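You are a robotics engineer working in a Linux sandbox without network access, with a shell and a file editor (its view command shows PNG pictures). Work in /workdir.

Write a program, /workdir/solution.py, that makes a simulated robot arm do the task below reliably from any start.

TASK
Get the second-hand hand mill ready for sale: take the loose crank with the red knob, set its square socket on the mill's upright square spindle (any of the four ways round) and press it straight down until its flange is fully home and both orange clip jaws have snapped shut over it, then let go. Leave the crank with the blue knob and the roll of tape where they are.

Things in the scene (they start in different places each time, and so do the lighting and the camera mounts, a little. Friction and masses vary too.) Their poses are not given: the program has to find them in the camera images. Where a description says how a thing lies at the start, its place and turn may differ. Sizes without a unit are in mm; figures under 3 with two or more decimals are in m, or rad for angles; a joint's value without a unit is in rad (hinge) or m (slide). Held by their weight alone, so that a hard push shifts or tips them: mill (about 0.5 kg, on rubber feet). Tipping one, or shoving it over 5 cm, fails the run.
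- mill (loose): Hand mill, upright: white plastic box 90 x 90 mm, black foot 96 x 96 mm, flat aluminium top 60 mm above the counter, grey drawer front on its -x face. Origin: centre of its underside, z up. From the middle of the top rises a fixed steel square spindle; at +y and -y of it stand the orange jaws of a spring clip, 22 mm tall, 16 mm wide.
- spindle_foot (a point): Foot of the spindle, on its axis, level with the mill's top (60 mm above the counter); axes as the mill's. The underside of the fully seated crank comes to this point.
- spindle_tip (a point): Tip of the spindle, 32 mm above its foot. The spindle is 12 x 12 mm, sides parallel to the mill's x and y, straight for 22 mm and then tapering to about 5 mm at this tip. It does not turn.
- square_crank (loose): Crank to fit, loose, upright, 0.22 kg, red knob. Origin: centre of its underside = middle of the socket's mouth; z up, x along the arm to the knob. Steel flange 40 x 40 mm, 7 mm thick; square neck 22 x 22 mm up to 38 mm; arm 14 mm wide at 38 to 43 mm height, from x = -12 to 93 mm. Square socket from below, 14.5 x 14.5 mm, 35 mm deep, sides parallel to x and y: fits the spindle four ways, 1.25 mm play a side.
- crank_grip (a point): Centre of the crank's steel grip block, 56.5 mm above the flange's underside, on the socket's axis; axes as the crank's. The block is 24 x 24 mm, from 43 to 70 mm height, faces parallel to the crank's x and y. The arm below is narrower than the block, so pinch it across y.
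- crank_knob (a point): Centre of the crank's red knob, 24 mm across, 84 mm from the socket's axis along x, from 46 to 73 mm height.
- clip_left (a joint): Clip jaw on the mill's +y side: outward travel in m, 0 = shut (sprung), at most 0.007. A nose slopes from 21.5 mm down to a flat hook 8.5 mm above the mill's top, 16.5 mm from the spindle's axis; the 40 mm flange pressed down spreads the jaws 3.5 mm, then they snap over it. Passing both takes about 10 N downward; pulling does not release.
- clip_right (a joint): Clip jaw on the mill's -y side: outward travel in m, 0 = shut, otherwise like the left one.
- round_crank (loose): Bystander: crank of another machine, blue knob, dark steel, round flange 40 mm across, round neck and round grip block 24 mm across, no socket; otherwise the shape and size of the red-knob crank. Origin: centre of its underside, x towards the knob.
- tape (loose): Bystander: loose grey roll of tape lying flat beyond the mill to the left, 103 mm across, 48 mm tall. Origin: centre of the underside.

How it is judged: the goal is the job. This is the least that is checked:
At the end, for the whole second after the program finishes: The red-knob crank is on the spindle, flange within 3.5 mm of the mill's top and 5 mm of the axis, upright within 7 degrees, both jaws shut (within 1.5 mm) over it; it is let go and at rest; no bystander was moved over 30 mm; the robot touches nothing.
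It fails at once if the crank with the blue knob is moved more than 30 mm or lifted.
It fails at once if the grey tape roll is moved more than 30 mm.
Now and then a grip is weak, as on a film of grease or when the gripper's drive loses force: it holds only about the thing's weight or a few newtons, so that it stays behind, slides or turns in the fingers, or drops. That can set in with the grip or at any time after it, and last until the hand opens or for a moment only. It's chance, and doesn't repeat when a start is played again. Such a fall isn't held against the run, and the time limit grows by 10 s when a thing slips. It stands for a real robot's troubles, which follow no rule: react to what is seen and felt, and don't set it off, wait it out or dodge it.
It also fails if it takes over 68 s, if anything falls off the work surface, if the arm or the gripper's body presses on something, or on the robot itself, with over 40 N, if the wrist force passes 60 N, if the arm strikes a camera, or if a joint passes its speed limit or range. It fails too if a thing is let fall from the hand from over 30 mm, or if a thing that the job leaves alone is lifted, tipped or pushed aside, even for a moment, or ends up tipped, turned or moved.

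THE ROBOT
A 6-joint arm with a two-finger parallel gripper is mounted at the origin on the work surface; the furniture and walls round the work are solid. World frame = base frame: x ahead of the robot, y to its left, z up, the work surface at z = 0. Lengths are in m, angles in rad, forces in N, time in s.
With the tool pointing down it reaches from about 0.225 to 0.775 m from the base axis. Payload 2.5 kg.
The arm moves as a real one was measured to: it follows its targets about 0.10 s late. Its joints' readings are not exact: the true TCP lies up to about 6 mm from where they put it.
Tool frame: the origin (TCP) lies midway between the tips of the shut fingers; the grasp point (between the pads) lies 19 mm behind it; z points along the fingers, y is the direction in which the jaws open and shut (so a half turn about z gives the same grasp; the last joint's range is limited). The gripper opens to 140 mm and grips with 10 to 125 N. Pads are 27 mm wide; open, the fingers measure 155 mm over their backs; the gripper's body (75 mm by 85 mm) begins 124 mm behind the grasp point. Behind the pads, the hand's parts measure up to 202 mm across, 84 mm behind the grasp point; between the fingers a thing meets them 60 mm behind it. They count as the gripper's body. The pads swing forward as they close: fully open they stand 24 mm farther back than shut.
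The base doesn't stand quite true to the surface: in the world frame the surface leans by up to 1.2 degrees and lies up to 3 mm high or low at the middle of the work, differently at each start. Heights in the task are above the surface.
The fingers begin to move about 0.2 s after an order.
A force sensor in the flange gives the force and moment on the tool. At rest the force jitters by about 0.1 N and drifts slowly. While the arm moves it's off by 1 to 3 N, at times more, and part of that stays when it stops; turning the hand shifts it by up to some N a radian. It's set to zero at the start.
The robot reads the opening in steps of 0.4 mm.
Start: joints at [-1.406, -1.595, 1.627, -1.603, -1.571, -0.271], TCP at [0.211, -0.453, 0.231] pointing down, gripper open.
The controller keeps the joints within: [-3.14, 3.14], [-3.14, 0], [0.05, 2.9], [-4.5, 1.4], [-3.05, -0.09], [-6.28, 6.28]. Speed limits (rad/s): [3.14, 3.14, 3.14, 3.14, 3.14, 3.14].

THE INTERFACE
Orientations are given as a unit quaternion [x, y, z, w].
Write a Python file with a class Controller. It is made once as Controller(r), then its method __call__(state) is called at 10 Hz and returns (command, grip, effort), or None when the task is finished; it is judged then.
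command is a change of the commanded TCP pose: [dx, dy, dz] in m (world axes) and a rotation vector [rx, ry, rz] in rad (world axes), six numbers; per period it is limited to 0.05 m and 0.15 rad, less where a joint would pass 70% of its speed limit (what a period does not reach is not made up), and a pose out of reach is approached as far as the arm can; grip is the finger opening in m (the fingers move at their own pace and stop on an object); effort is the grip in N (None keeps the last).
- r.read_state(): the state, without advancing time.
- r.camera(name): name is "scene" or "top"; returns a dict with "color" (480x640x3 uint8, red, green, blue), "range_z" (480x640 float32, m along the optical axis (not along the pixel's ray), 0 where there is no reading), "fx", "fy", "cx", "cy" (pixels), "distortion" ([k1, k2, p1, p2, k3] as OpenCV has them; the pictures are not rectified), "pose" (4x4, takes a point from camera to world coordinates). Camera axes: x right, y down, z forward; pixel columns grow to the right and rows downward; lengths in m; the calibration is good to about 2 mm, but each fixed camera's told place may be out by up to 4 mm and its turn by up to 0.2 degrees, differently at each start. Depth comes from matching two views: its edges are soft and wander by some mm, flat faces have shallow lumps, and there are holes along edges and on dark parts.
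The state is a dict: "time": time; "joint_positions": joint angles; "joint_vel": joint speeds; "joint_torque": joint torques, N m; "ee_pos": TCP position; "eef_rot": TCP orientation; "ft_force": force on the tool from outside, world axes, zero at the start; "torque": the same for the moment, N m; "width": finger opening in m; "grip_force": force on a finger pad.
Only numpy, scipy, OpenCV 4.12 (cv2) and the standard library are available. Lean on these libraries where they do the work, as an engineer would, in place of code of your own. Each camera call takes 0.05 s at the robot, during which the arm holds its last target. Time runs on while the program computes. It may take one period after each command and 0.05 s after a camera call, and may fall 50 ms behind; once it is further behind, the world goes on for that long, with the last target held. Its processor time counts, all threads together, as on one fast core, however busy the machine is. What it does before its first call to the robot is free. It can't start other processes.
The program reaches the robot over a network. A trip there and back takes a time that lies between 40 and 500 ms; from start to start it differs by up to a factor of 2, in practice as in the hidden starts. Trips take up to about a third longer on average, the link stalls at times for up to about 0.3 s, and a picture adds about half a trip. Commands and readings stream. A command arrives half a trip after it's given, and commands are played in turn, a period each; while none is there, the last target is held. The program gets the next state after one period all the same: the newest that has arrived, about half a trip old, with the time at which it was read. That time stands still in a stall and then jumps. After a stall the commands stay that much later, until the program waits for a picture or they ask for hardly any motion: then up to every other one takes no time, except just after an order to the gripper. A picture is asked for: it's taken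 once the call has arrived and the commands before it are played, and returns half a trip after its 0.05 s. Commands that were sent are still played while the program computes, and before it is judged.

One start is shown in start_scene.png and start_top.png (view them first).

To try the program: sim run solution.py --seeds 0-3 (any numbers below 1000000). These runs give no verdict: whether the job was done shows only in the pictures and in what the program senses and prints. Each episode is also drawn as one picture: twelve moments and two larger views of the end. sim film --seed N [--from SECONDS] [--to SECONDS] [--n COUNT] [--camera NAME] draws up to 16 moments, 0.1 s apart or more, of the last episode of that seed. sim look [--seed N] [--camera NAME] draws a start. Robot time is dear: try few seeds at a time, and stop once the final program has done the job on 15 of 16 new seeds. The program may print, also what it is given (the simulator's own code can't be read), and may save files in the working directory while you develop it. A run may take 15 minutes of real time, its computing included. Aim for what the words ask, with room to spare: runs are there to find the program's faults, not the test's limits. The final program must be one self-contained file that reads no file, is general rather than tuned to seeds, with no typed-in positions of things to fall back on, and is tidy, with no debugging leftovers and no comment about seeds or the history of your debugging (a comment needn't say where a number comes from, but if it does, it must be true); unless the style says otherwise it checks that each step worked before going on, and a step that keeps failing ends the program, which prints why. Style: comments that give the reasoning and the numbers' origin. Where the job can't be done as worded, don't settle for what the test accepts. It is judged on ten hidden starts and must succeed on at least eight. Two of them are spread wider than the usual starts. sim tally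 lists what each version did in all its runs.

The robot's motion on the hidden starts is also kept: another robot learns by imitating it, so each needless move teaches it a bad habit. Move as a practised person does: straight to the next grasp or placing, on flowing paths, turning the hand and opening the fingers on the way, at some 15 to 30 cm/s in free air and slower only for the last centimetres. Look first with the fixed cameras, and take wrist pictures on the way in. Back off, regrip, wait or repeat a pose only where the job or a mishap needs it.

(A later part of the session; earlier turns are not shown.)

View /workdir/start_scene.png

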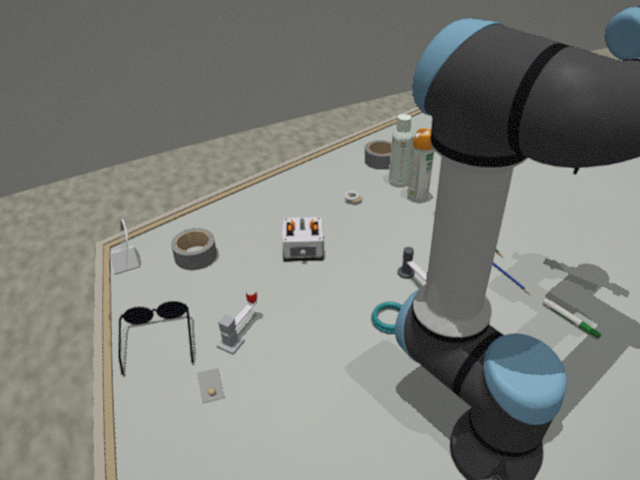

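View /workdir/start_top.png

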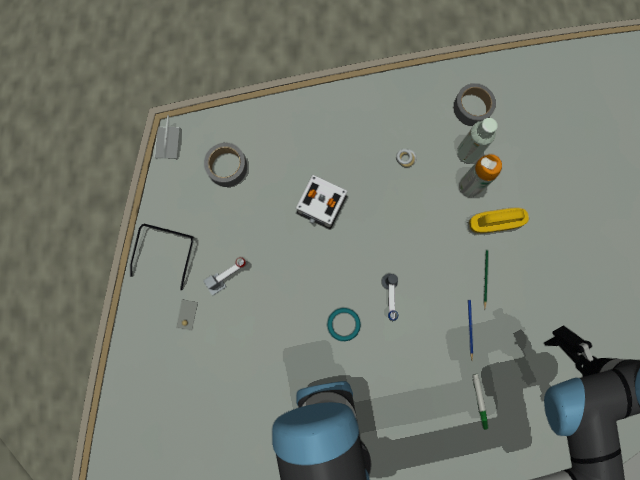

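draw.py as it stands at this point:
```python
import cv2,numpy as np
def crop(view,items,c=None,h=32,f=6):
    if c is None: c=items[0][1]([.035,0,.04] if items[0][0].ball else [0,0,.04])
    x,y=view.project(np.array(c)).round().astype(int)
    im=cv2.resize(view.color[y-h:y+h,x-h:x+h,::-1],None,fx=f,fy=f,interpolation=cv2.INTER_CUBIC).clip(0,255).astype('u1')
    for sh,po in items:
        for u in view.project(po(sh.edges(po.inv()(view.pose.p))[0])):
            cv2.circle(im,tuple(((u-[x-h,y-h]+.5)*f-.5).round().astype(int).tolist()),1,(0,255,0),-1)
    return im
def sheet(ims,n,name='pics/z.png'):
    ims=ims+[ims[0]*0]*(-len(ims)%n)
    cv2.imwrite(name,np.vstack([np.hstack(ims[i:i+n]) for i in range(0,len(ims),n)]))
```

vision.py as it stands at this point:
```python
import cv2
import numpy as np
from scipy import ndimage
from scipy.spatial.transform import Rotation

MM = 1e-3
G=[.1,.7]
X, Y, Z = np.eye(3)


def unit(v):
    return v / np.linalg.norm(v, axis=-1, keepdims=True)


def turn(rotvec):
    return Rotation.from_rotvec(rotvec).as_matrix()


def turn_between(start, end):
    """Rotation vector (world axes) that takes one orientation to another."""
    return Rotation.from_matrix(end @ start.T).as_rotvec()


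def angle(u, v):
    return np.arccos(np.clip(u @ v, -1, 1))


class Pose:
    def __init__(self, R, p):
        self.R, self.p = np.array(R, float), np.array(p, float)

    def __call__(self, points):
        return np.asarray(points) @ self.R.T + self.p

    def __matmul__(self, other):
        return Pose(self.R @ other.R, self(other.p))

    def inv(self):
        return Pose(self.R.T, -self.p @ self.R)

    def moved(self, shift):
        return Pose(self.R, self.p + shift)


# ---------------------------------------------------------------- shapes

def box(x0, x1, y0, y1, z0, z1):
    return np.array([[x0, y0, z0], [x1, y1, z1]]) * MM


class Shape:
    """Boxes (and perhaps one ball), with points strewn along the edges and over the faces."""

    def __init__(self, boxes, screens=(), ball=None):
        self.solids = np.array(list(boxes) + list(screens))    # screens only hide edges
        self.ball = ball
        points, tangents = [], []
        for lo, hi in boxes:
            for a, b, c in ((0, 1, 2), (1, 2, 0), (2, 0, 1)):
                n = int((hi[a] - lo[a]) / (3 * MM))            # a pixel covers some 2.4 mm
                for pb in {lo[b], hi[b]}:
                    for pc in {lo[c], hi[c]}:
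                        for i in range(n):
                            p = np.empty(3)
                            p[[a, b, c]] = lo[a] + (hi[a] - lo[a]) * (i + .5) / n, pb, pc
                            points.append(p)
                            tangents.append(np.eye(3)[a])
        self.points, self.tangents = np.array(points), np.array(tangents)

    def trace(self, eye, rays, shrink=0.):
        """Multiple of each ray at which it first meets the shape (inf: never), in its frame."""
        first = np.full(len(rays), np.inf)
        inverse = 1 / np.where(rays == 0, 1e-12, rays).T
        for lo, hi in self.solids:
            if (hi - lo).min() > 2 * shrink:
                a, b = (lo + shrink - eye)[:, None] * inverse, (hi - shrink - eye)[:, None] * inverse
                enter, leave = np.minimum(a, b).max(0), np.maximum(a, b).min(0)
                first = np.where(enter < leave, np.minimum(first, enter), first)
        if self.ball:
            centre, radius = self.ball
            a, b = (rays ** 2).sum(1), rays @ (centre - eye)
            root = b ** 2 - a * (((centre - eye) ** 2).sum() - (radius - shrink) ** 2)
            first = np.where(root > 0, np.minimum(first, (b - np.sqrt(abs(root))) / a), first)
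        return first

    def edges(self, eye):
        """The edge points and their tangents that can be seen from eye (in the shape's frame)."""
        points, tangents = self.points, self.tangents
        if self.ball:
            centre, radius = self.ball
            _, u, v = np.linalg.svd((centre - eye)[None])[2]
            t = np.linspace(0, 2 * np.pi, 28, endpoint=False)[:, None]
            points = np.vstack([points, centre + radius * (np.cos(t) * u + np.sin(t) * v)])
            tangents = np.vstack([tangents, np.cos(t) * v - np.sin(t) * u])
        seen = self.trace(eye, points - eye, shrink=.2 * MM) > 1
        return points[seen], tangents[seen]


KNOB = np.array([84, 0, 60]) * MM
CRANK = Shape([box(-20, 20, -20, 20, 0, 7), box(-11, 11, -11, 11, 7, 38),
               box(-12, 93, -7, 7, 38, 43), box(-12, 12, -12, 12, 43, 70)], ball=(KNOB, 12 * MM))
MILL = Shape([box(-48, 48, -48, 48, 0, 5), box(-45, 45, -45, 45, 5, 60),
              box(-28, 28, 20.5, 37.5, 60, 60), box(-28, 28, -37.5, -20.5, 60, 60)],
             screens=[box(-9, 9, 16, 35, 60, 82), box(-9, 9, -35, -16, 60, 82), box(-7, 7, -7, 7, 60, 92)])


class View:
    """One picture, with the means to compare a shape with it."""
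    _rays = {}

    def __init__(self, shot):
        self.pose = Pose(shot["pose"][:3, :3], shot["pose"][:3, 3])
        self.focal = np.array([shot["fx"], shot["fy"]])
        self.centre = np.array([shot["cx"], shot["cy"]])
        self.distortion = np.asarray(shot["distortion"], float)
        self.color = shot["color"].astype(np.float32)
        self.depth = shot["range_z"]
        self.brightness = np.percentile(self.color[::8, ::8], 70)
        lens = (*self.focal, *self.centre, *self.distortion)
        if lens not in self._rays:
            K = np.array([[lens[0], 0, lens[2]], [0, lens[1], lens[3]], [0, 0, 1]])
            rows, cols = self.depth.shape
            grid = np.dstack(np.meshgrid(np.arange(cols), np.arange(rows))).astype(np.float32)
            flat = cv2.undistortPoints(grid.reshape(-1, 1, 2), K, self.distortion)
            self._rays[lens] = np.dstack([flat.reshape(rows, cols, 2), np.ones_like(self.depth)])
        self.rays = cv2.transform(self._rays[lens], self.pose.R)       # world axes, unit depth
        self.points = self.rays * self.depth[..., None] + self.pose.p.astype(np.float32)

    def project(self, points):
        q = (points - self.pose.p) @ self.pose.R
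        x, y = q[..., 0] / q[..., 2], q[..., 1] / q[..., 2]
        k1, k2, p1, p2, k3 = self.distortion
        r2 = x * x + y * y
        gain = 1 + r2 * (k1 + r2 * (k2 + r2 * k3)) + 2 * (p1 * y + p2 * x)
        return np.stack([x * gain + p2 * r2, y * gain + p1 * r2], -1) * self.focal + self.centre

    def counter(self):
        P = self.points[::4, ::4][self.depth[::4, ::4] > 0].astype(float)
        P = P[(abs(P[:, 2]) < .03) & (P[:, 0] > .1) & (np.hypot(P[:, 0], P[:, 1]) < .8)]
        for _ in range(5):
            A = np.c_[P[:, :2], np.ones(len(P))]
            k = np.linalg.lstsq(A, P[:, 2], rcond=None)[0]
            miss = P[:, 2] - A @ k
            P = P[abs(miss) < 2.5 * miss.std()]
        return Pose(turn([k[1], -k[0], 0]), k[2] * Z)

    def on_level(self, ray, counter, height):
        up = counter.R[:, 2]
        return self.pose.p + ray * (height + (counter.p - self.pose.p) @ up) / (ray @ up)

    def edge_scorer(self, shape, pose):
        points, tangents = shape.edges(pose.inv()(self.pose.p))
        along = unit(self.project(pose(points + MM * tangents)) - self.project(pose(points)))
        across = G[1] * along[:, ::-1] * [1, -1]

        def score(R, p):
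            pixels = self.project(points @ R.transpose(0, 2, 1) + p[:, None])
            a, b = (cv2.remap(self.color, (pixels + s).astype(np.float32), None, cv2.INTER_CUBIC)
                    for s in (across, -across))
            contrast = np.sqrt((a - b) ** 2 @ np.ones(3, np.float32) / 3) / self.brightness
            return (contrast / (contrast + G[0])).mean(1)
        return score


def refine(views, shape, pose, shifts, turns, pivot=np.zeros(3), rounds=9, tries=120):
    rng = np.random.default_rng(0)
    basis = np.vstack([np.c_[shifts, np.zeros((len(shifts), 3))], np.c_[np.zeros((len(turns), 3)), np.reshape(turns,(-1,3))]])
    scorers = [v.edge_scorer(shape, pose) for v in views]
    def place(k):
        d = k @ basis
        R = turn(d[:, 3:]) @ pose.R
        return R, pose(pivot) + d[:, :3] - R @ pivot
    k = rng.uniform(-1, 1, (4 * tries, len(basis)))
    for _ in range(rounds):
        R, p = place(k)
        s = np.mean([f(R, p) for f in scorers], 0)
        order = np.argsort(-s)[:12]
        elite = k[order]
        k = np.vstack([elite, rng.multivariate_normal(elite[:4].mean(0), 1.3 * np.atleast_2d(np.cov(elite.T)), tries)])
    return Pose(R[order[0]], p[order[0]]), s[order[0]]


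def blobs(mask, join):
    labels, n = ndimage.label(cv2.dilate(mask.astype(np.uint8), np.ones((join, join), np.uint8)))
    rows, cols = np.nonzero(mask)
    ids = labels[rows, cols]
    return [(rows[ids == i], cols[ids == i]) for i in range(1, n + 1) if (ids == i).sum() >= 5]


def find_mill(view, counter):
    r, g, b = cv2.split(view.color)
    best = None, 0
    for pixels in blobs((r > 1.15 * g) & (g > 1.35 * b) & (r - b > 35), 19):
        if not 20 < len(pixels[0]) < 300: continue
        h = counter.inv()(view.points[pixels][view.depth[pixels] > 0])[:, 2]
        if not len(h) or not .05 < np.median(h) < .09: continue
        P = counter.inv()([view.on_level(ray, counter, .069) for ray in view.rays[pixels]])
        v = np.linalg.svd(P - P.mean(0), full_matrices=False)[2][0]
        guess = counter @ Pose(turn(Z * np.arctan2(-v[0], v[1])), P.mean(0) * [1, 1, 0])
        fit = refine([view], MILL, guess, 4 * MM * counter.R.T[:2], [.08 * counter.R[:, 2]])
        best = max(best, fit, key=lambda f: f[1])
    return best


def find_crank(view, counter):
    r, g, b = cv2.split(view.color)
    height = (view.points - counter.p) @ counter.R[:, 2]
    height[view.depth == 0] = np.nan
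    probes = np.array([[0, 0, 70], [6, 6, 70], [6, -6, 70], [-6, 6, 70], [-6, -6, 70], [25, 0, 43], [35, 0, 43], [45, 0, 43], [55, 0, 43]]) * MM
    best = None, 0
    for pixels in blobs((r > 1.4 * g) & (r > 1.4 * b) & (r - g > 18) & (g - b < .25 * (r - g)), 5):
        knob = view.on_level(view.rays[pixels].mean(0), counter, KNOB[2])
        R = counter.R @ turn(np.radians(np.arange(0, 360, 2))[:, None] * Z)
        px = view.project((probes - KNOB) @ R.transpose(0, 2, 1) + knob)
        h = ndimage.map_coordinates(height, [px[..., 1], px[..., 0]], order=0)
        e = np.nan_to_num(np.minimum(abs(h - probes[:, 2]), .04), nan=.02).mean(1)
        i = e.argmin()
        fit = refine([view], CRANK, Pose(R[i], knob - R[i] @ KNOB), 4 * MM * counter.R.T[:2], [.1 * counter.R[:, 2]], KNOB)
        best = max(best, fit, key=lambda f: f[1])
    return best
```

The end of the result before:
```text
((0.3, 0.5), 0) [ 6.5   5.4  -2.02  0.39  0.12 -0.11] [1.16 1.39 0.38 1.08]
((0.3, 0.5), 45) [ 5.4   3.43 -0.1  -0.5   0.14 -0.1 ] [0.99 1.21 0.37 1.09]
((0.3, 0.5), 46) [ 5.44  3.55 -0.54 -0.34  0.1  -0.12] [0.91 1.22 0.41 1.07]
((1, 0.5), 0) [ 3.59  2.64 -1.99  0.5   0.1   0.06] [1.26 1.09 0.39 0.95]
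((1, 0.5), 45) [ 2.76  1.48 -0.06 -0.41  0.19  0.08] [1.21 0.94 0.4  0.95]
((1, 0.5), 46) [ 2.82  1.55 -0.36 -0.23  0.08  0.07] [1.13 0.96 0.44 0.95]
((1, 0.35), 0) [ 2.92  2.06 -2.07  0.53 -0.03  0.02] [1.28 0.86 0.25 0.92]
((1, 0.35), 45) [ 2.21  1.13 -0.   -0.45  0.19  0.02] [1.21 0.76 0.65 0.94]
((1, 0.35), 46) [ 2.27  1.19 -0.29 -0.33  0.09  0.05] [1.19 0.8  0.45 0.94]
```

```bash
cd /workdir; python3 - <<'E'
s=open('vision.py').read()
s=s.replace("G=[.1,.7]","G=[1,.5]").replace("box(-48, 48, -48, 48, 0, 5), box(-45, 45, -45, 45, 5, 60),","box(-46, 46, -46, 46, 60, 60),")
open('vision.py','w').write(s)
E
cat > m1.py <<'E'

import pickle
DT=.1
def rounded(corners, radius):
    out=[corners[0]]
    for a,b,c in zip(corners,corners[1:],corners[2:]):
        a=out[-1]
        u=b+unit(a-b+1e-9)*min(radius,.6*np.linalg.norm(a-b)); v=b+unit(c-b+1e-9)*min(radius,.5*np.linalg.norm(c-b))
        out+=[(1-t)**2*u+2*t*(1-t)*b+t*t*v for t in np.linspace(0,1,12)]
    return np.array(out+[corners[-1]])
class Controller:
    def __init__(s,r):
        s.r=r;s.job=s.run();s.grip=.14;s.effort=60;s.log=[];s.pics={};s.tag=''
    def __call__(s,st):
        s.st=st
        o=next(s.job,None)
        s.log.append((s.tag,st,s.cmd.p.copy()))
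        if o is None: pickle.dump((s.log,s.pics),open('/workdir/data/%s.pkl'%s.name,'wb'))
        return o
    def step(s,to):
        c=np.r_[to.p-s.cmd.p,turn_between(s.cmd.R,to.R)];s.cmd=to
        return c,s.grip,s.effort
    def wait(s,n):
        for _ in range(n): yield s.step(s.cmd)
    def move(s,via,goal,v=.28):
        P=rounded([s.cmd.p,*via,goal.p],.06);S=np.r_[0,np.cumsum(np.linalg.norm(np.diff(P,axis=0),axis=1))]
        n=int((S[-1]/v*1.5+.3)/DT);R0=s.cmd.R;w=turn_between(R0,goal.R)
        for i in range(1,n+1):
            f=i/n;f=f*f*(3-2*f);g=np.clip((f-.15)/.6,0,1);g=g*g*(3-2*g)
            yield s.step(Pose(turn(w*g)@R0,[np.interp(f*S[-1],S,P[:,k]) for k in range(3)]))
    def snap(s,n):
        s.pics[n]=(s.r.camera('top'),s.r.camera('scene'),s.r.read_state());return View(s.pics[n][0]),View(s.pics[n][1])
    def run(s):
        np.set_printoptions(suppress=True,precision=1)
        s.cmd=Pose(Rotation.from_quat(s.st['eef_rot']).as_matrix(),s.st['ee_pos'])
        T,S=s.snap('start');ct,cs=T.counter(),S.counter()
        m,_=find_mill(T,ct);c,_=find_crank(T,ct)
        s.name='r%d_%d'%(m.p[0]*1e3,m.p[1]*1e3);print(s.name)
        m2,_=refine([S],MILL,cs@ct.inv()@m,.014*cs.R.T[:2],[.02*Z])
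        off=(m2.p-m.p)/2;m=m.moved(off);c=c.moved(off)
        G_=min((Pose(np.diag([k,-k,-1]),[0,0,.0375]) for k in(1,-1)),key=lambda g:np.linalg.norm(turn_between(s.cmd.R,(c@g).R)))
        g=c@G_;s.grip=.065;s.tag='reach'
        yield from s.move([g.p+.12*Z],g)
        s.grip=0;s.tag='close';yield from s.wait(10)
        s.snap('grasp')
        seat=min((m@Pose(turn(Z*k*np.pi/2),.06*Z) for k in range(4)),key=lambda q:np.linalg.norm(turn_between(c.R,q.R)))
        up=m.R[:,2];h=(seat@G_).moved(up*.046);s.tag='carry'
        yield from s.move([g.p+.125*Z],h)
        s.tag='hover';yield from s.wait(3)
        T,S=s.snap('hover')
        e=seat.moved(up*.046+off)
        f,sc=refine([S],CRANK,e,.012*cs.R.T[:2],[.04*Z])
        print('corr',(e.p-f.p)*1e3,np.degrees(turn_between(f.R,e.R)),sc)
        h=h.moved(e.p-f.p)
        yield from s.move([],h)
        yield from s.wait(3)
        s.snap('hover2')
        f0=s.st['ft_force'];s.tag='down'
        for i in range(80):
            if (s.st['ft_force']-f0)[2]>20: break
            yield s.step(s.cmd.moved(-up*(.002 if i<14 else .001 if i<28 else .0005)))
        s.tag='hold';yield from s.wait(4)
        s.snap('down')
        s.grip=.065;s.tag='open';yield from s.wait(6)
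        s.tag='up';yield from s.move([],s.cmd.moved(.08*Z))
        yield from s.wait(2)
        s.snap('end')
E
cat vision.py m1.py > e1.py; sim run e1.py --seeds 0-3
cat > pl.py <<'E'
import pickle,sys,numpy as np
np.set_printoptions(suppress=True,precision=1,floatmode='fixed',linewidth=200)
log=pickle.load(open(sys.argv[1],'rb'))[0]
for t,s,c in log:
    if t in sys.argv[2:]: print(t,'%.2f'%s['time'],s['ee_pos']*1e3,(c-s['ee_pos'])*1e3,s['ft_force'],(s['torque']*1e3).astype(int),'%.1f %.0f'%(s['width']*1e3,s['grip_force']))
E
```

```text
seed 0: ran (16.85 s, 0.21 s of it while the program computed)
  peaks (forces smoothed over 0.04 s; joint_speed as a share of its limit): {'wrist_N': 28.18, 'joint_speed': 0.25}
  printed:
    r684_22
    corr [0.8 1.2 0. ] [0.  0.  0.6] 0.116055936
seed 1: ran (17.09 s, 0.26 s of it while the program computed)
  peaks (forces smoothed over 0.04 s; joint_speed as a share of its limit): {'wrist_N': 27.44, 'joint_speed': 0.25}
  printed:
    r641_-3
    corr [ 0.7  1.5 -0. ] [ 0.  -0.   1.4] 0.09446652
seed 2: ran (16.8 s, 0.27 s of it while the program computed)
  peaks (forces smoothed over 0.04 s; joint_speed as a share of its limit): {'wrist_N': 31.44, 'joint_speed': 0.17}
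  printed:
    r615_27
    corr [-3.7 -0.2 -0. ] [ 0.  -0.   1.8] 0.13731238
seed 3: ran (16.69 s, 0.28 s of it while the program computed)
  peaks (forces smoothed over 0.04 s; joint_speed as a share of its limit): {'wrist_N': 29.91, 'joint_speed': 0.25}
  printed:
    r655_-59
    corr [2.5 2.8 0.1] [ 0.  -0.   1.5] 0.09837548
seed 0 drawn, picture: /workdir/pics/film_16_0.png
seed 1 drawn, picture: /workdir/pics/film_16_1.png
seed 2 drawn, picture: /workdir/pics/film_16_2.png
seed 3 drawn, picture: /workdir/pics/film_16_3.png
4 run
```

View /workdir/pics/film_16_0.png

```bash
cd /workdir; python3 pl.py data/r684_22.pkl close carry hover down hold open; for f in r641_-3 r615_27 r655_-59; do echo; python3 pl.py data/$f.pkl down hold | awk 'NR%2'; done
cat > t3.py <<'E'
from vision import *;from draw import *;import pickle,sys
ims=[]
for f in sys.argv[1:]:
    p=pickle.load(open(f,'rb'))[1];T=View(p['start'][0]);m,_=find_mill(T,T.counter())
    for n,k in (('grasp',1),('hover',0),('hover',1),('down',1),('end',1)):
        ims.append(crop(View(p[n][k]),[],m.p+.1*Z if n!='grasp' else p[n][2]['ee_pos'],48,4))
sheet(ims,5)
E
python3 t3.py data/r684_22.pkl data/r641* data/r615* data/r655*
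```

View /workdir/pics/z.png

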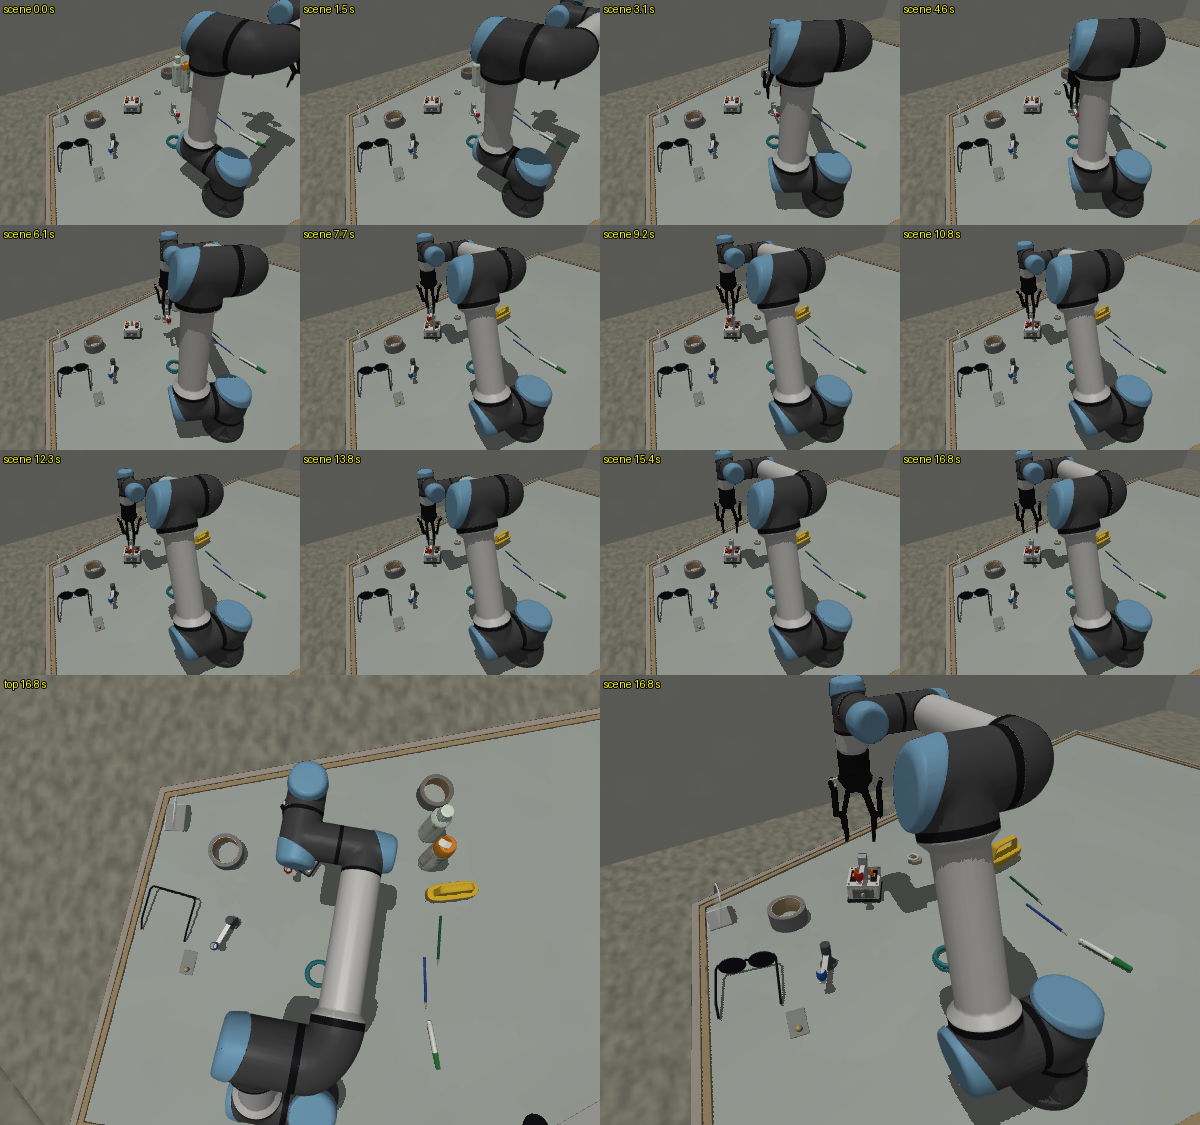

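```text
close 3.62 [ 515.4 -150.6   41.3] [ 0.1 -0.0 -5.8] [-6.8 -1.6 -0.7] [-75 244  43] 65.0 0
close 3.73 [ 515.4 -150.6   37.1] [ 0.1 -0.0 -1.7] [-7.0 -1.3 -0.1] [-70 235  49] 65.0 0
close 3.83 [ 515.4 -150.6   35.6] [ 0.1 -0.0 -0.2] [-6.6 -1.4  0.2] [-71 224  37] 65.0 0
close 3.92 [ 515.4 -150.6   35.4] [ 0.0 -0.0 -0.0] [-6.6 -1.4  0.3] [-79 233  43] 64.3 0
close 4.03 [ 515.4 -150.6   35.4] [ 0.0  0.0 -0.0] [-6.6 -1.3  0.3] [-68 229  47] 40.4 0
close 4.12 [ 515.8 -150.9   35.8] [-0.3  0.2 -0.4] [-5.9 -1.5  3.6] [-51  61  38] 21.9 61
close 4.22 [ 515.7 -150.8   35.8] [-0.3  0.2 -0.3] [-6.2 -2.0  3.9] [-147  158   59] 21.9 61
close 4.32 [ 515.7 -150.8   35.8] [-0.3  0.2 -0.3] [-6.2 -1.7  3.9] [-165  152   49] 21.9 61
close 4.42 [ 515.7 -150.8   35.8] [-0.3  0.2 -0.3] [-6.2 -1.8  4.0] [-165  156   42] 21.9 61
close 4.53 [ 515.7 -150.8   35.8] [-0.3  0.2 -0.3] [-6.3 -1.7  3.9] [-158  134   38] 21.9 61
carry 4.62 [ 515.7 -150.8   35.8] [-0.3  0.2  1.9] [-6.4 -2.0  3.8] [-174  153   50] 21.9 61
carry 5.08 [ 515.7 -150.8   35.8] [-0.3  0.2  8.3] [-6.2 -1.9  4.0] [-157  153   51] 21.9 61
carry 5.18 [ 515.4 -150.6   36.1] [ 0.1 -0.0 18.1] [-6.8 -1.6 -2.6] [-54 262  48] 21.9 60
carry 5.28 [ 515.2 -150.5   39.1] [ 0.3 -0.2 28.4] [-6.2 -1.5 -3.3] [-66 226  40] 21.9 60
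carry 5.38 [ 515.2 -150.5   46.2] [ 0.3 -0.2 37.6] [-6.5 -0.8 -3.1] [-70 219  47] 21.9 60
carry 5.48 [ 515.2 -150.5   56.9] [ 0.3 -0.1 45.6] [-6.7 -1.7 -3.3] [-87 225  49] 21.9 60
carry 5.58 [ 515.3 -150.5   70.7] [ 2.1  1.9 52.1] [-7.0 -1.3 -2.7] [-82 222  55] 21.9 60
carry 5.68 [ 515.4 -150.5   87.4] [ 9.1  9.2 54.9] [-6.1 -0.8 -2.4] [-89 229  38] 21.9 60
carry 5.78 [ 516.1 -150.0  106.3] [22.1 22.8 47.6] [-6.2 -2.6 -2.3] [-114  234   42] 21.9 60
carry 5.88 [ 519.5 -146.7  126.3] [35.2 36.5 30.0] [-6.8 -2.8 -1.6] [-175  282   40] 21.9 60
carry 5.98 [ 528.3 -138.0  143.5] [43.2 45.2 11.1] [-6.3 -1.5 -1.1] [-202  322   34] 21.9 60
carry 6.08 [ 542.2 -123.9  153.4] [45.9 48.1 -0.4] [-6.4 -0.7 -1.7] [-146  264   53] 21.9 60
carry 6.18 [ 558.2 -107.1  155.5] [46.0 48.0 -4.2] [-6.3 -1.3 -0.9] [-83 201  33] 21.9 60
carry 6.28 [574.7 -89.8 154.2] [44.9 46.6 -4.6] [-6.9 -1.1 -2.0] [-66 177  35] 21.9 60
carry 6.38 [591.2 -72.8 152.5] [42.8 44.3 -4.3] [-5.5 -1.2 -2.2] [-62 166  30] 21.9 60
carry 6.48 [607.1 -56.3 150.8] [39.8 41.2 -4.0] [-6.0 -1.1 -2.3] [-48 162  15] 21.9 60
carry 6.58 [622.2 -40.7 149.2] [36.0 37.2 -3.6] [-5.7 -1.1 -2.5] [-33 164  38] 21.9 60
carry 6.68 [636.2 -26.2 147.8] [31.3 32.3 -3.0] [-3.7 -0.7 -1.8] [-27 145  39] 21.9 60
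carry 6.78 [648.8 -13.2 146.4] [25.7 26.5 -2.4] [-5.4 -1.0 -2.4] [-31 146  31] 21.9 60
carry 6.88 [659.7  -2.0 145.3] [19.3 19.8 -1.7] [-4.2 -0.4 -1.2] [ -3 122  36] 21.9 60
carry 6.98 [668.5   7.2 144.3] [12.1 12.3 -0.9] [-4.8 -0.2 -2.1] [-20 148  32] 21.9 60
hover 7.08 [674.9  13.9 143.6] [ 5.6  5.6 -0.2] [-4.6 -0.2 -2.2] [  0 127  15] 21.9 60
hover 7.17 [678.5  17.7 143.2] [2.0 1.8 0.1] [-4.9  0.2 -2.2] [ 18 122  29] 21.9 60
hover 7.28 [680.2  19.3 143.0] [0.4 0.1 0.3] [-4.5 -0.3 -2.4] [-19 138  20] 21.9 60
hover 7.38 [680.4  19.5 143.1] [0.4 0.3 0.3] [-4.8 -0.9 -2.4] [-55 177  12] 21.9 60
hover 7.84 [680.4  19.5 143.1] [0.7 0.9 0.3] [-4.8 -0.8 -2.5] [-68 180  35] 21.9 60
hover 7.93 [680.5  19.6 143.1] [0.8 1.1 0.3] [-4.7 -0.6 -2.6] [-76 174  19] 21.9 60
hover 8.04 [680.7  20.0 143.1] [0.6 0.7 0.3] [-5.0 -0.5 -2.5] [-68 151  30] 21.9 60
hover 8.14 [681.0  20.4 143.1] [0.3 0.2 0.3] [-4.9 -0.6 -2.2] [-49 162  33] 21.9 60
hover 8.24 [681.1  20.6 143.1] [ 0.2 -0.0  0.3] [-5.0 -0.6 -2.1] [-55 158  32] 21.9 60
down 8.34 [681.2  20.7 143.1] [ 0.1 -0.0 -1.7] [-5.1 -0.5 -2.0] [-54 170  33] 21.9 60
down 8.80 [681.2  20.7 143.1] [ 0.1  0.0 -3.7] [-4.9 -0.7 -2.2] [-62 179  32] 21.9 60
down 8.90 [681.2  20.7 142.4] [ 0.1  0.1 -5.0] [-5.1 -0.8 -2.1] [-55 170  23] 21.9 60
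down 9.00 [681.2  20.7 140.7] [ 0.1  0.0 -5.3] [-5.1 -0.8 -1.7] [-62 174  28] 21.9 60
down 9.10 [681.2  20.7 138.7] [ 0.1  0.0 -5.3] [-5.2 -0.4 -2.0] [-55 165  26] 21.9 60
down 9.20 [681.2  20.7 136.7] [ 0.1  0.1 -5.3] [-4.7 -0.7 -1.9] [-46 166  18] 21.9 60
down 9.30 [681.1  20.8 134.7] [ 0.1  0.0 -5.3] [-4.7 -0.5 -1.8] [-54 147  17] 21.9 60
down 9.39 [681.2  20.8 132.9] [ 0.1  0.0 -5.5] [-5.1 -0.1 -1.8] [-48 157  23] 21.9 60
down 9.45 [681.1  20.8 131.7] [ 0.1  0.1 -6.3] [-4.9 -0.3 -1.8] [-45 175  29] 21.9 60
down 9.60 [681.1  20.8 128.7] [ 0.1  0.0 -5.3] [-4.5 -0.7 -1.4] [-55 172  21] 21.9 60
down 9.69 [681.1  20.9 126.9] [ 0.1  0.0 -5.5] [-4.6 -0.5 -1.8] [-44 170  21] 21.9 60
down 9.80 [681.1  20.9 124.7] [ 0.1  0.0 -5.3] [-4.7 -0.3 -1.8] [-47 161  29] 21.9 60
down 9.90 [681.1  20.9 122.7] [ 0.1  0.0 -5.3] [-5.1 -0.2 -1.7] [-38 169  24] 21.9 60
down 10.00 [681.1  20.9 120.7] [ 0.1  0.0 -5.3] [-4.9 -0.3 -2.0] [-61 168  29] 21.9 60
down 10.10 [681.1  21.0 118.7] [ 0.1  0.0 -4.4] [-4.6 -0.2 -1.5] [-38 154  42] 21.9 60
down 10.20 [681.1  21.0 116.7] [ 0.1  0.0 -3.3] [-4.9 -0.2 -2.1] [-49 163  20] 21.9 60
down 10.30 [681.1  21.0 115.0] [ 0.2  0.0 -2.6] [-4.6 -0.6 -1.7] [-44 148  30] 21.9 60
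down 10.39 [681.1  21.0 114.0] [ 0.2  0.0 -2.6] [-4.8 -0.2 -2.2] [-34 164  42] 21.9 60
down 10.50 [681.2  21.1 113.1] [ 0.0 -0.0 -2.7] [-4.9  0.0  1.0] [ 16 238  34] 21.9 61
down 10.60 [681.3  21.0 112.3] [-0.0  0.0 -2.9] [-4.6 -0.2  1.6] [-23 200  48] 21.9 61
down 10.70 [681.3  21.0 111.3] [-0.1  0.0 -2.9] [-4.4 -0.3  2.1] [-11 183  39] 21.9 61
down 10.80 [681.4  21.0 110.4] [-0.1  0.1 -3.0] [-5.1 -0.5  2.4] [-27 188  41] 21.9 61
down 10.90 [681.4  21.0 109.4] [-0.1  0.1 -3.0] [-4.7 -0.2  3.0] [-35 190  42] 21.9 61
down 11.00 [681.5  21.0 108.5] [-0.2  0.1 -3.1] [-4.5 -0.3  2.9] [-53 187  42] 21.9 61
down 11.10 [681.6  21.0 107.9] [-0.4  0.1 -3.5] [-5.9 -0.3  9.4] [117 618  48] 21.9 61
down 11.20 [681.7  21.1 107.2] [-0.4  0.0 -3.8] [-5.7 -0.7 -1.3] [-321  177   27] 21.9 60
down 11.30 [681.2  21.1 105.1] [ 0.1  0.0 -2.7] [-5.1 -0.5 -1.0] [-35 156  71] 21.9 60
down 11.40 [681.2  21.1 104.0] [ 0.1  0.0 -2.6] [-5.0 -0.4 -0.8] [-33 169  58] 21.9 60
down 11.50 [681.2  21.1 103.0] [ 0.1  0.0 -2.2] [-4.9 -0.2 -1.5] [-27 173  77] 21.9 60
down 11.60 [681.2  21.1 102.1] [ 0.1  0.0 -1.7] [-5.0 -0.2 -0.8] [-42 164  66] 21.9 60
down 11.70 [681.2  21.1 101.2] [ 0.1  0.0 -1.3] [-4.8 -0.4 -1.1] [-35 153  40] 21.9 60
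down 11.80 [681.2  21.2 100.6] [ 0.1 -0.0 -1.2] [-4.5 -0.2 -0.8] [-42 152  58] 21.9 60
down 11.90 [681.2  21.2 100.1] [ 0.1 -0.0 -1.2] [-4.3 -0.4 -1.1] [-41 150  59] 21.9 60
down 12.00 [681.2  21.2  99.6] [ 0.1  0.0 -1.3] [-4.5 -0.4 -0.9] [-45 150  46] 21.9 60
down 12.10 [681.1  21.2  98.9] [ 0.2 -0.0 -1.1] [-4.7 -0.4 -2.2] [-54 157  39] 21.9 60
down 12.20 [681.1  21.2  98.5] [ 0.1 -0.0 -1.1] [-4.5 -0.3 -1.8] [-36 162  31] 21.9 60
down 12.30 [681.1  21.2  98.0] [ 0.1 -0.0 -1.1] [-5.0  0.0 -2.1] [-40 172  31] 21.9 60
down 12.40 [681.2  21.2  97.7] [ 0.1  0.0 -1.3] [-5.6  0.1  1.7] [-28 421  23] 21.9 61
down 12.50 [681.3  21.2  97.5] [-0.1  0.0 -1.7] [-5.9  0.1  5.7] [-20 712  11] 21.9 61
down 12.60 [681.5  21.1  97.5] [-0.3  0.1 -2.1] [-6.3  0.2  9.5] [-20 980  31] 21.9 61
down 12.70 [681.7  21.1  97.4] [-0.4  0.1 -2.5] [-7.2  0.2 13.2] [  -3 1253   10] 21.9 62
down 12.80 [681.9  21.1  97.3] [-0.6  0.2 -2.9] [-7.8  0.5 17.2] [  -2 1476   36] 21.9 62
hold 12.90 [682.0  21.0  97.2] [-0.8  0.2 -2.8] [-9.2  0.5 21.7] [  41 1977   35] 21.9 63
hold 13.00 [682.1  21.0  97.1] [-0.8  0.2 -2.7] [-10.9   0.3  26.0] [  68 2621   34] 21.9 63
hold 13.10 [682.2  21.0  97.1] [-0.9  0.2 -2.7] [-11.8   0.5  27.6] [  88 2905   54] 21.9 63
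hold 13.20 [682.2  21.0  97.1] [-0.9  0.2 -2.7] [-11.7   0.5  27.8] [  87 2916   38] 21.9 63
open 13.30 [682.2  21.0  97.1] [-0.9  0.2 -2.7] [-11.8   0.3  27.4] [ 100 2918   54] 21.9 63
open 13.75 [682.2  21.0  97.1] [-0.9  0.2 -2.7] [-12.0   0.4  27.7] [  80 2917   58] 21.9 63
open 13.85 [682.2  21.0  97.1] [-0.9  0.2 -2.7] [-11.8   0.4  27.6] [ 104 2924   43] 21.9 63
open 13.95 [682.1  21.0  97.0] [-0.8  0.2 -2.6] [-7.4  0.6  5.8] [168 630  56] 24.2 4
open 14.05 [681.3  21.2  94.7] [-0.0 -0.0 -0.3] [-4.9  0.1  0.1] [-45 178  41] 48.4 0
open 14.14 [681.3  21.2  94.4] [-0.0  0.0 -0.1] [-4.6 -0.1  0.1] [-22 161  29] 64.6 0

down 8.49 [649.0  -5.0 140.3] [ 0.1 -0.0 -1.8] [ 0.7  8.3 -2.2] [ 45 -47 126] 21.5 61
down 9.07 [649.1  -5.0 139.8] [-0.0 -0.0 -5.3] [ 0.5  8.0 -1.9] [ 47 -42 130] 21.5 61
down 9.28 [649.0  -5.0 136.1] [ 0.0 -0.0 -5.5] [ 0.7  8.9 -2.1] [ 52 -39 139] 21.5 61
down 9.47 [648.9  -5.0 132.2] [ 0.0 -0.0 -5.7] [ 1.0  8.7 -2.0] [ 59 -40 127] 21.5 61
down 9.67 [648.8  -4.9 128.2] [ 0.0 -0.0 -5.7] [ 1.2  8.6 -1.8] [ 32 -37 137] 21.5 61
down 9.88 [648.8  -5.0 124.1] [ 0.0 -0.0 -5.5] [ 0.7  8.6 -1.7] [ 53 -26 134] 21.5 61
down 10.07 [648.7  -4.9 120.1] [ 0.0 -0.0 -5.5] [ 1.3  8.5 -1.7] [ 59 -50 127] 21.5 61
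down 10.28 [648.6  -4.9 116.1] [ 0.1 -0.0 -4.5] [ 1.1  8.2 -1.9] [ 43 -39 135] 21.5 61
down 10.47 [648.5  -4.9 112.3] [ 0.1 -0.0 -2.8] [ 1.2  8.8 -1.9] [ 53 -41 136] 21.5 61
down 10.68 [648.5  -4.8 110.2] [ 0.1 -0.2 -2.7] [ 0.1  9.8 -0.5] [484 233 132] 21.5 61
down 10.87 [648.6  -4.9 108.6] [-0.1 -0.1 -3.0] [0.7 9.2 1.6] [164  46 139] 21.5 61
down 11.07 [648.7  -4.9 106.6] [-0.2 -0.0 -3.1] [0.8 9.2 2.8] [200  61 142] 21.5 61
down 11.28 [648.8  -4.9 104.8] [-0.3 -0.0 -3.3] [0.2 9.0 7.7] [146 288 122] 21.5 62
down 11.47 [648.4  -4.8 102.4] [ 0.0 -0.1 -2.9] [ 1.0  8.6 -1.3] [203   1 152] 21.5 61
down 11.68 [648.4  -4.9 100.3] [ 0.1 -0.1 -2.2] [ 0.8  8.5 -1.1] [150  40 163] 21.5 61
down 11.87 [648.3  -4.9  98.4] [ 0.1 -0.1 -1.4] [ 0.6  8.7 -1.0] [169  20 152] 21.5 61
down 12.07 [648.3  -4.9  97.3] [ 0.1 -0.1 -1.3] [ 0.9  8.7 -1.0] [161  23 146] 21.5 61
down 12.27 [648.3  -4.9  96.4] [ 0.1 -0.1 -1.3] [ 0.8  9.0 -0.7] [165  49 149] 21.5 61
down 12.47 [648.2  -4.9  95.3] [ 0.1 -0.0 -1.2] [ 0.9  8.6 -1.4] [ 41 -58 140] 21.5 61
down 12.67 [648.3  -4.9  94.5] [ 0.0 -0.0 -1.4] [0.2 8.9 2.9] [136 221 147] 21.5 62
down 12.88 [648.7  -5.0  94.3] [-0.4  0.0 -2.2] [-1.1  9.2 11.3] [297 825 162] 21.5 62
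hold 13.07 [649.1  -5.0  94.1] [-0.8  0.1 -2.6] [-2.8  9.6 20.1] [ 469 1478  146] 21.5 63
hold 13.28 [649.2  -5.1  94.0] [-0.9  0.1 -2.4] [-5.7  9.6 27.3] [ 645 2524  136] 21.5 64

down 8.16 [608.8  26.9 139.4] [ 0.2  0.0 -1.8] [ 0.6  1.2 -2.3] [-28  48   6] 21.9 60
down 8.70 [608.8  26.9 138.7] [ 0.1  0.1 -5.0] [ 0.5  1.0 -2.1] [-42  52   0] 21.9 60
down 8.90 [608.8  27.0 134.8] [ 0.2  0.0 -5.2] [ 0.7  1.3 -2.2] [-40  48   2] 21.9 60
down 9.10 [608.8  27.0 130.8] [ 0.2  0.1 -5.2] [ 0.2  1.2 -1.9] [-50  63  -1] 21.9 60
down 9.31 [608.8  27.1 126.7] [ 0.2  0.1 -5.0] [ 0.4  1.1 -2.0] [-57  47   0] 21.9 60
down 9.50 [608.8  27.1 122.8] [ 0.2  0.1 -5.2] [ 0.2  0.9 -2.2] [-35  46  -4] 21.9 60
down 9.62 [608.8  27.2 120.5] [ 0.2  0.1 -6.9] [ 0.0  1.1 -2.0] [-53  43  -8] 21.9 60
down 9.90 [608.9  27.2 116.6] [ 0.1  0.1 -5.9] [ 0.4  0.9 -2.1] [-81 -46  -8] 21.9 60
down 10.11 [609.1  27.2 112.6] [ 0.0  0.2 -4.0] [ 1.5  0.2 -2.2] [-295 -405  -13] 21.9 60
down 10.31 [609.1  27.2 110.1] [ 0.0  0.2 -3.4] [ 1.6  0.2 -1.9] [-340 -395   -6] 21.9 60
down 10.51 [609.2  27.2 108.2] [-0.1  0.2 -3.6] [0.6 0.5 1.1] [-259 -129   12] 21.9 61
down 10.70 [609.2  27.3 106.4] [-0.1  0.2 -3.8] [0.9 1.1 2.0] [-242  -11   13] 21.9 61
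down 10.90 [609.3  27.3 104.5] [-0.1  0.2 -3.9] [0.2 0.5 3.3] [-182   92   13] 21.9 61
down 11.10 [609.6  27.4 103.2] [-0.5  0.1 -4.6] [-1.8  0.9  7.5] [118 635  54] 21.9 61
down 11.30 [609.1  27.3 100.2] [ 0.0  0.2 -3.1] [ 0.9  0.4 -0.5] [-362 -227   27] 21.9 61
down 11.51 [609.2  27.4  98.1] [-0.0  0.2 -2.0] [ 0.9  0.2 -0.7] [-355 -233   35] 21.9 60
down 11.71 [609.2  27.4  96.9] [-0.0  0.2 -1.7] [ 1.0  0.1 -0.8] [-342 -229   30] 21.9 60
down 11.91 [609.2  27.4  95.9] [-0.0  0.2 -1.7] [ 1.2  0.4 -0.6] [-325 -198   14] 21.9 60
down 12.10 [609.0  27.5  94.7] [ 0.2  0.1 -1.6] [ 0.8  0.9 -2.0] [-102  -57   -2] 21.9 60
down 12.31 [609.0  27.6  93.7] [ 0.2  0.0 -1.6] [ 0.8  0.9 -2.2] [-92 -13  -3] 21.9 60
down 12.50 [609.3  27.5  93.3] [-0.1  0.1 -2.2] [-1.3  0.8  7.1] [  0 677  25] 21.9 61
down 12.70 [609.7  27.5  93.1] [-0.6  0.1 -3.0] [-3.2  0.9 16.8] [  95 1273   16] 21.9 62
hold 12.91 [610.2  27.4  93.0] [-1.0  0.2 -2.8] [-5.1  1.5 26.1] [ 202 1923   10] 21.9 63
hold 13.11 [610.5  27.4  92.9] [-1.3  0.3 -2.7] [-5.9  1.4 31.3] [ 220 2250    8] 21.9 64

down 8.29 [656.8 -56.0 144.3] [ 0.2 -0.0 -1.7] [-2.3 -0.3 -3.0] [-18  99 -14] 21.5 59
down 8.86 [656.9 -56.0 143.8] [ 0.2 -0.0 -5.1] [-2.2 -0.3 -2.9] [-9 86 -1] 21.5 59
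down 9.06 [656.9 -55.9 139.9] [ 0.3 -0.0 -5.3] [-2.0  0.4 -2.6] [-9 89 -3] 21.5 59
down 9.26 [656.9 -55.9 135.9] [ 0.3 -0.0 -5.3] [-2.3  0.1 -2.2] [-12  91   7] 21.5 59
down 9.45 [657.0 -55.9 132.1] [ 0.3 -0.0 -5.5] [-2.3 -0.2 -2.1] [-5 91 -8] 21.5 59
down 9.66 [657.1 -55.9 128.0] [ 0.3 -0.0 -5.3] [-2.0  0.2 -2.2] [ -8  82 -10] 21.5 59
down 9.86 [657.2 -55.9 124.0] [ 0.3 -0.0 -5.3] [-2.2  0.0 -2.4] [-2 82  4] 21.5 59
down 10.06 [657.2 -55.7 120.0] [ 0.3 -0.2 -4.3] [-2.6  1.5 -2.3] [393 276   0] 21.5 59
down 10.26 [657.2 -55.6 116.3] [ 0.3 -0.3 -2.6] [-2.8  0.9 -0.7] [531 401   5] 21.5 59
down 10.46 [657.3 -55.6 114.2] [ 0.3 -0.3 -2.6] [-4.0  1.8 -0.1] [663 573  10] 21.5 59
down 10.66 [657.4 -55.6 112.5] [ 0.2 -0.3 -2.8] [-4.1  1.8  2.1] [627 833  27] 21.5 59
down 10.86 [657.4 -55.6 110.6] [ 0.2 -0.3 -2.9] [-4.2  2.1  3.4] [ 695 1007   39] 21.5 60
down 11.05 [657.7 -55.6 109.3] [-0.0 -0.3 -3.7] [-7.6  3.1 14.5] [1083 2175   47] 21.5 61
down 11.26 [657.5 -55.6 106.6] [ 0.2 -0.2 -3.0] [-2.1  1.1 -1.4] [402  84  31] 21.5 59
down 11.45 [657.6 -55.6 105.0] [ 0.2 -0.2 -2.9] [-2.5  1.6 -1.3] [424 137  34] 21.5 59
down 11.66 [657.6 -55.6 102.9] [ 0.2 -0.2 -1.8] [-2.2  1.3 -1.1] [436 147  36] 21.5 59
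down 11.85 [657.6 -55.6 101.7] [ 0.2 -0.2 -1.6] [-2.2  1.3 -1.5] [443 145  36] 21.5 59
down 12.06 [657.5 -55.6 100.5] [ 0.2 -0.2 -1.4] [-2.2  0.9 -2.2] [300 106   3] 21.5 59
down 12.26 [657.6 -55.6  99.6] [ 0.2 -0.2 -1.4] [-1.8  1.0 -2.0] [309 105   3] 21.5 59
down 12.46 [657.8 -55.7  99.2] [ 0.1 -0.2 -2.1] [-5.7  1.5  7.4] [ 649 1322   19] 21.5 60
hold 12.66 [657.9 -55.7  99.0] [-0.1 -0.1 -2.4] [-9.7  2.6 17.1] [1024 2701   49] 21.5 61
hold 12.86 [658.1 -55.7  98.9] [-0.3 -0.1 -2.2] [-13.9   3.5  26.7] [1368 4068   45] 21.5 62
```

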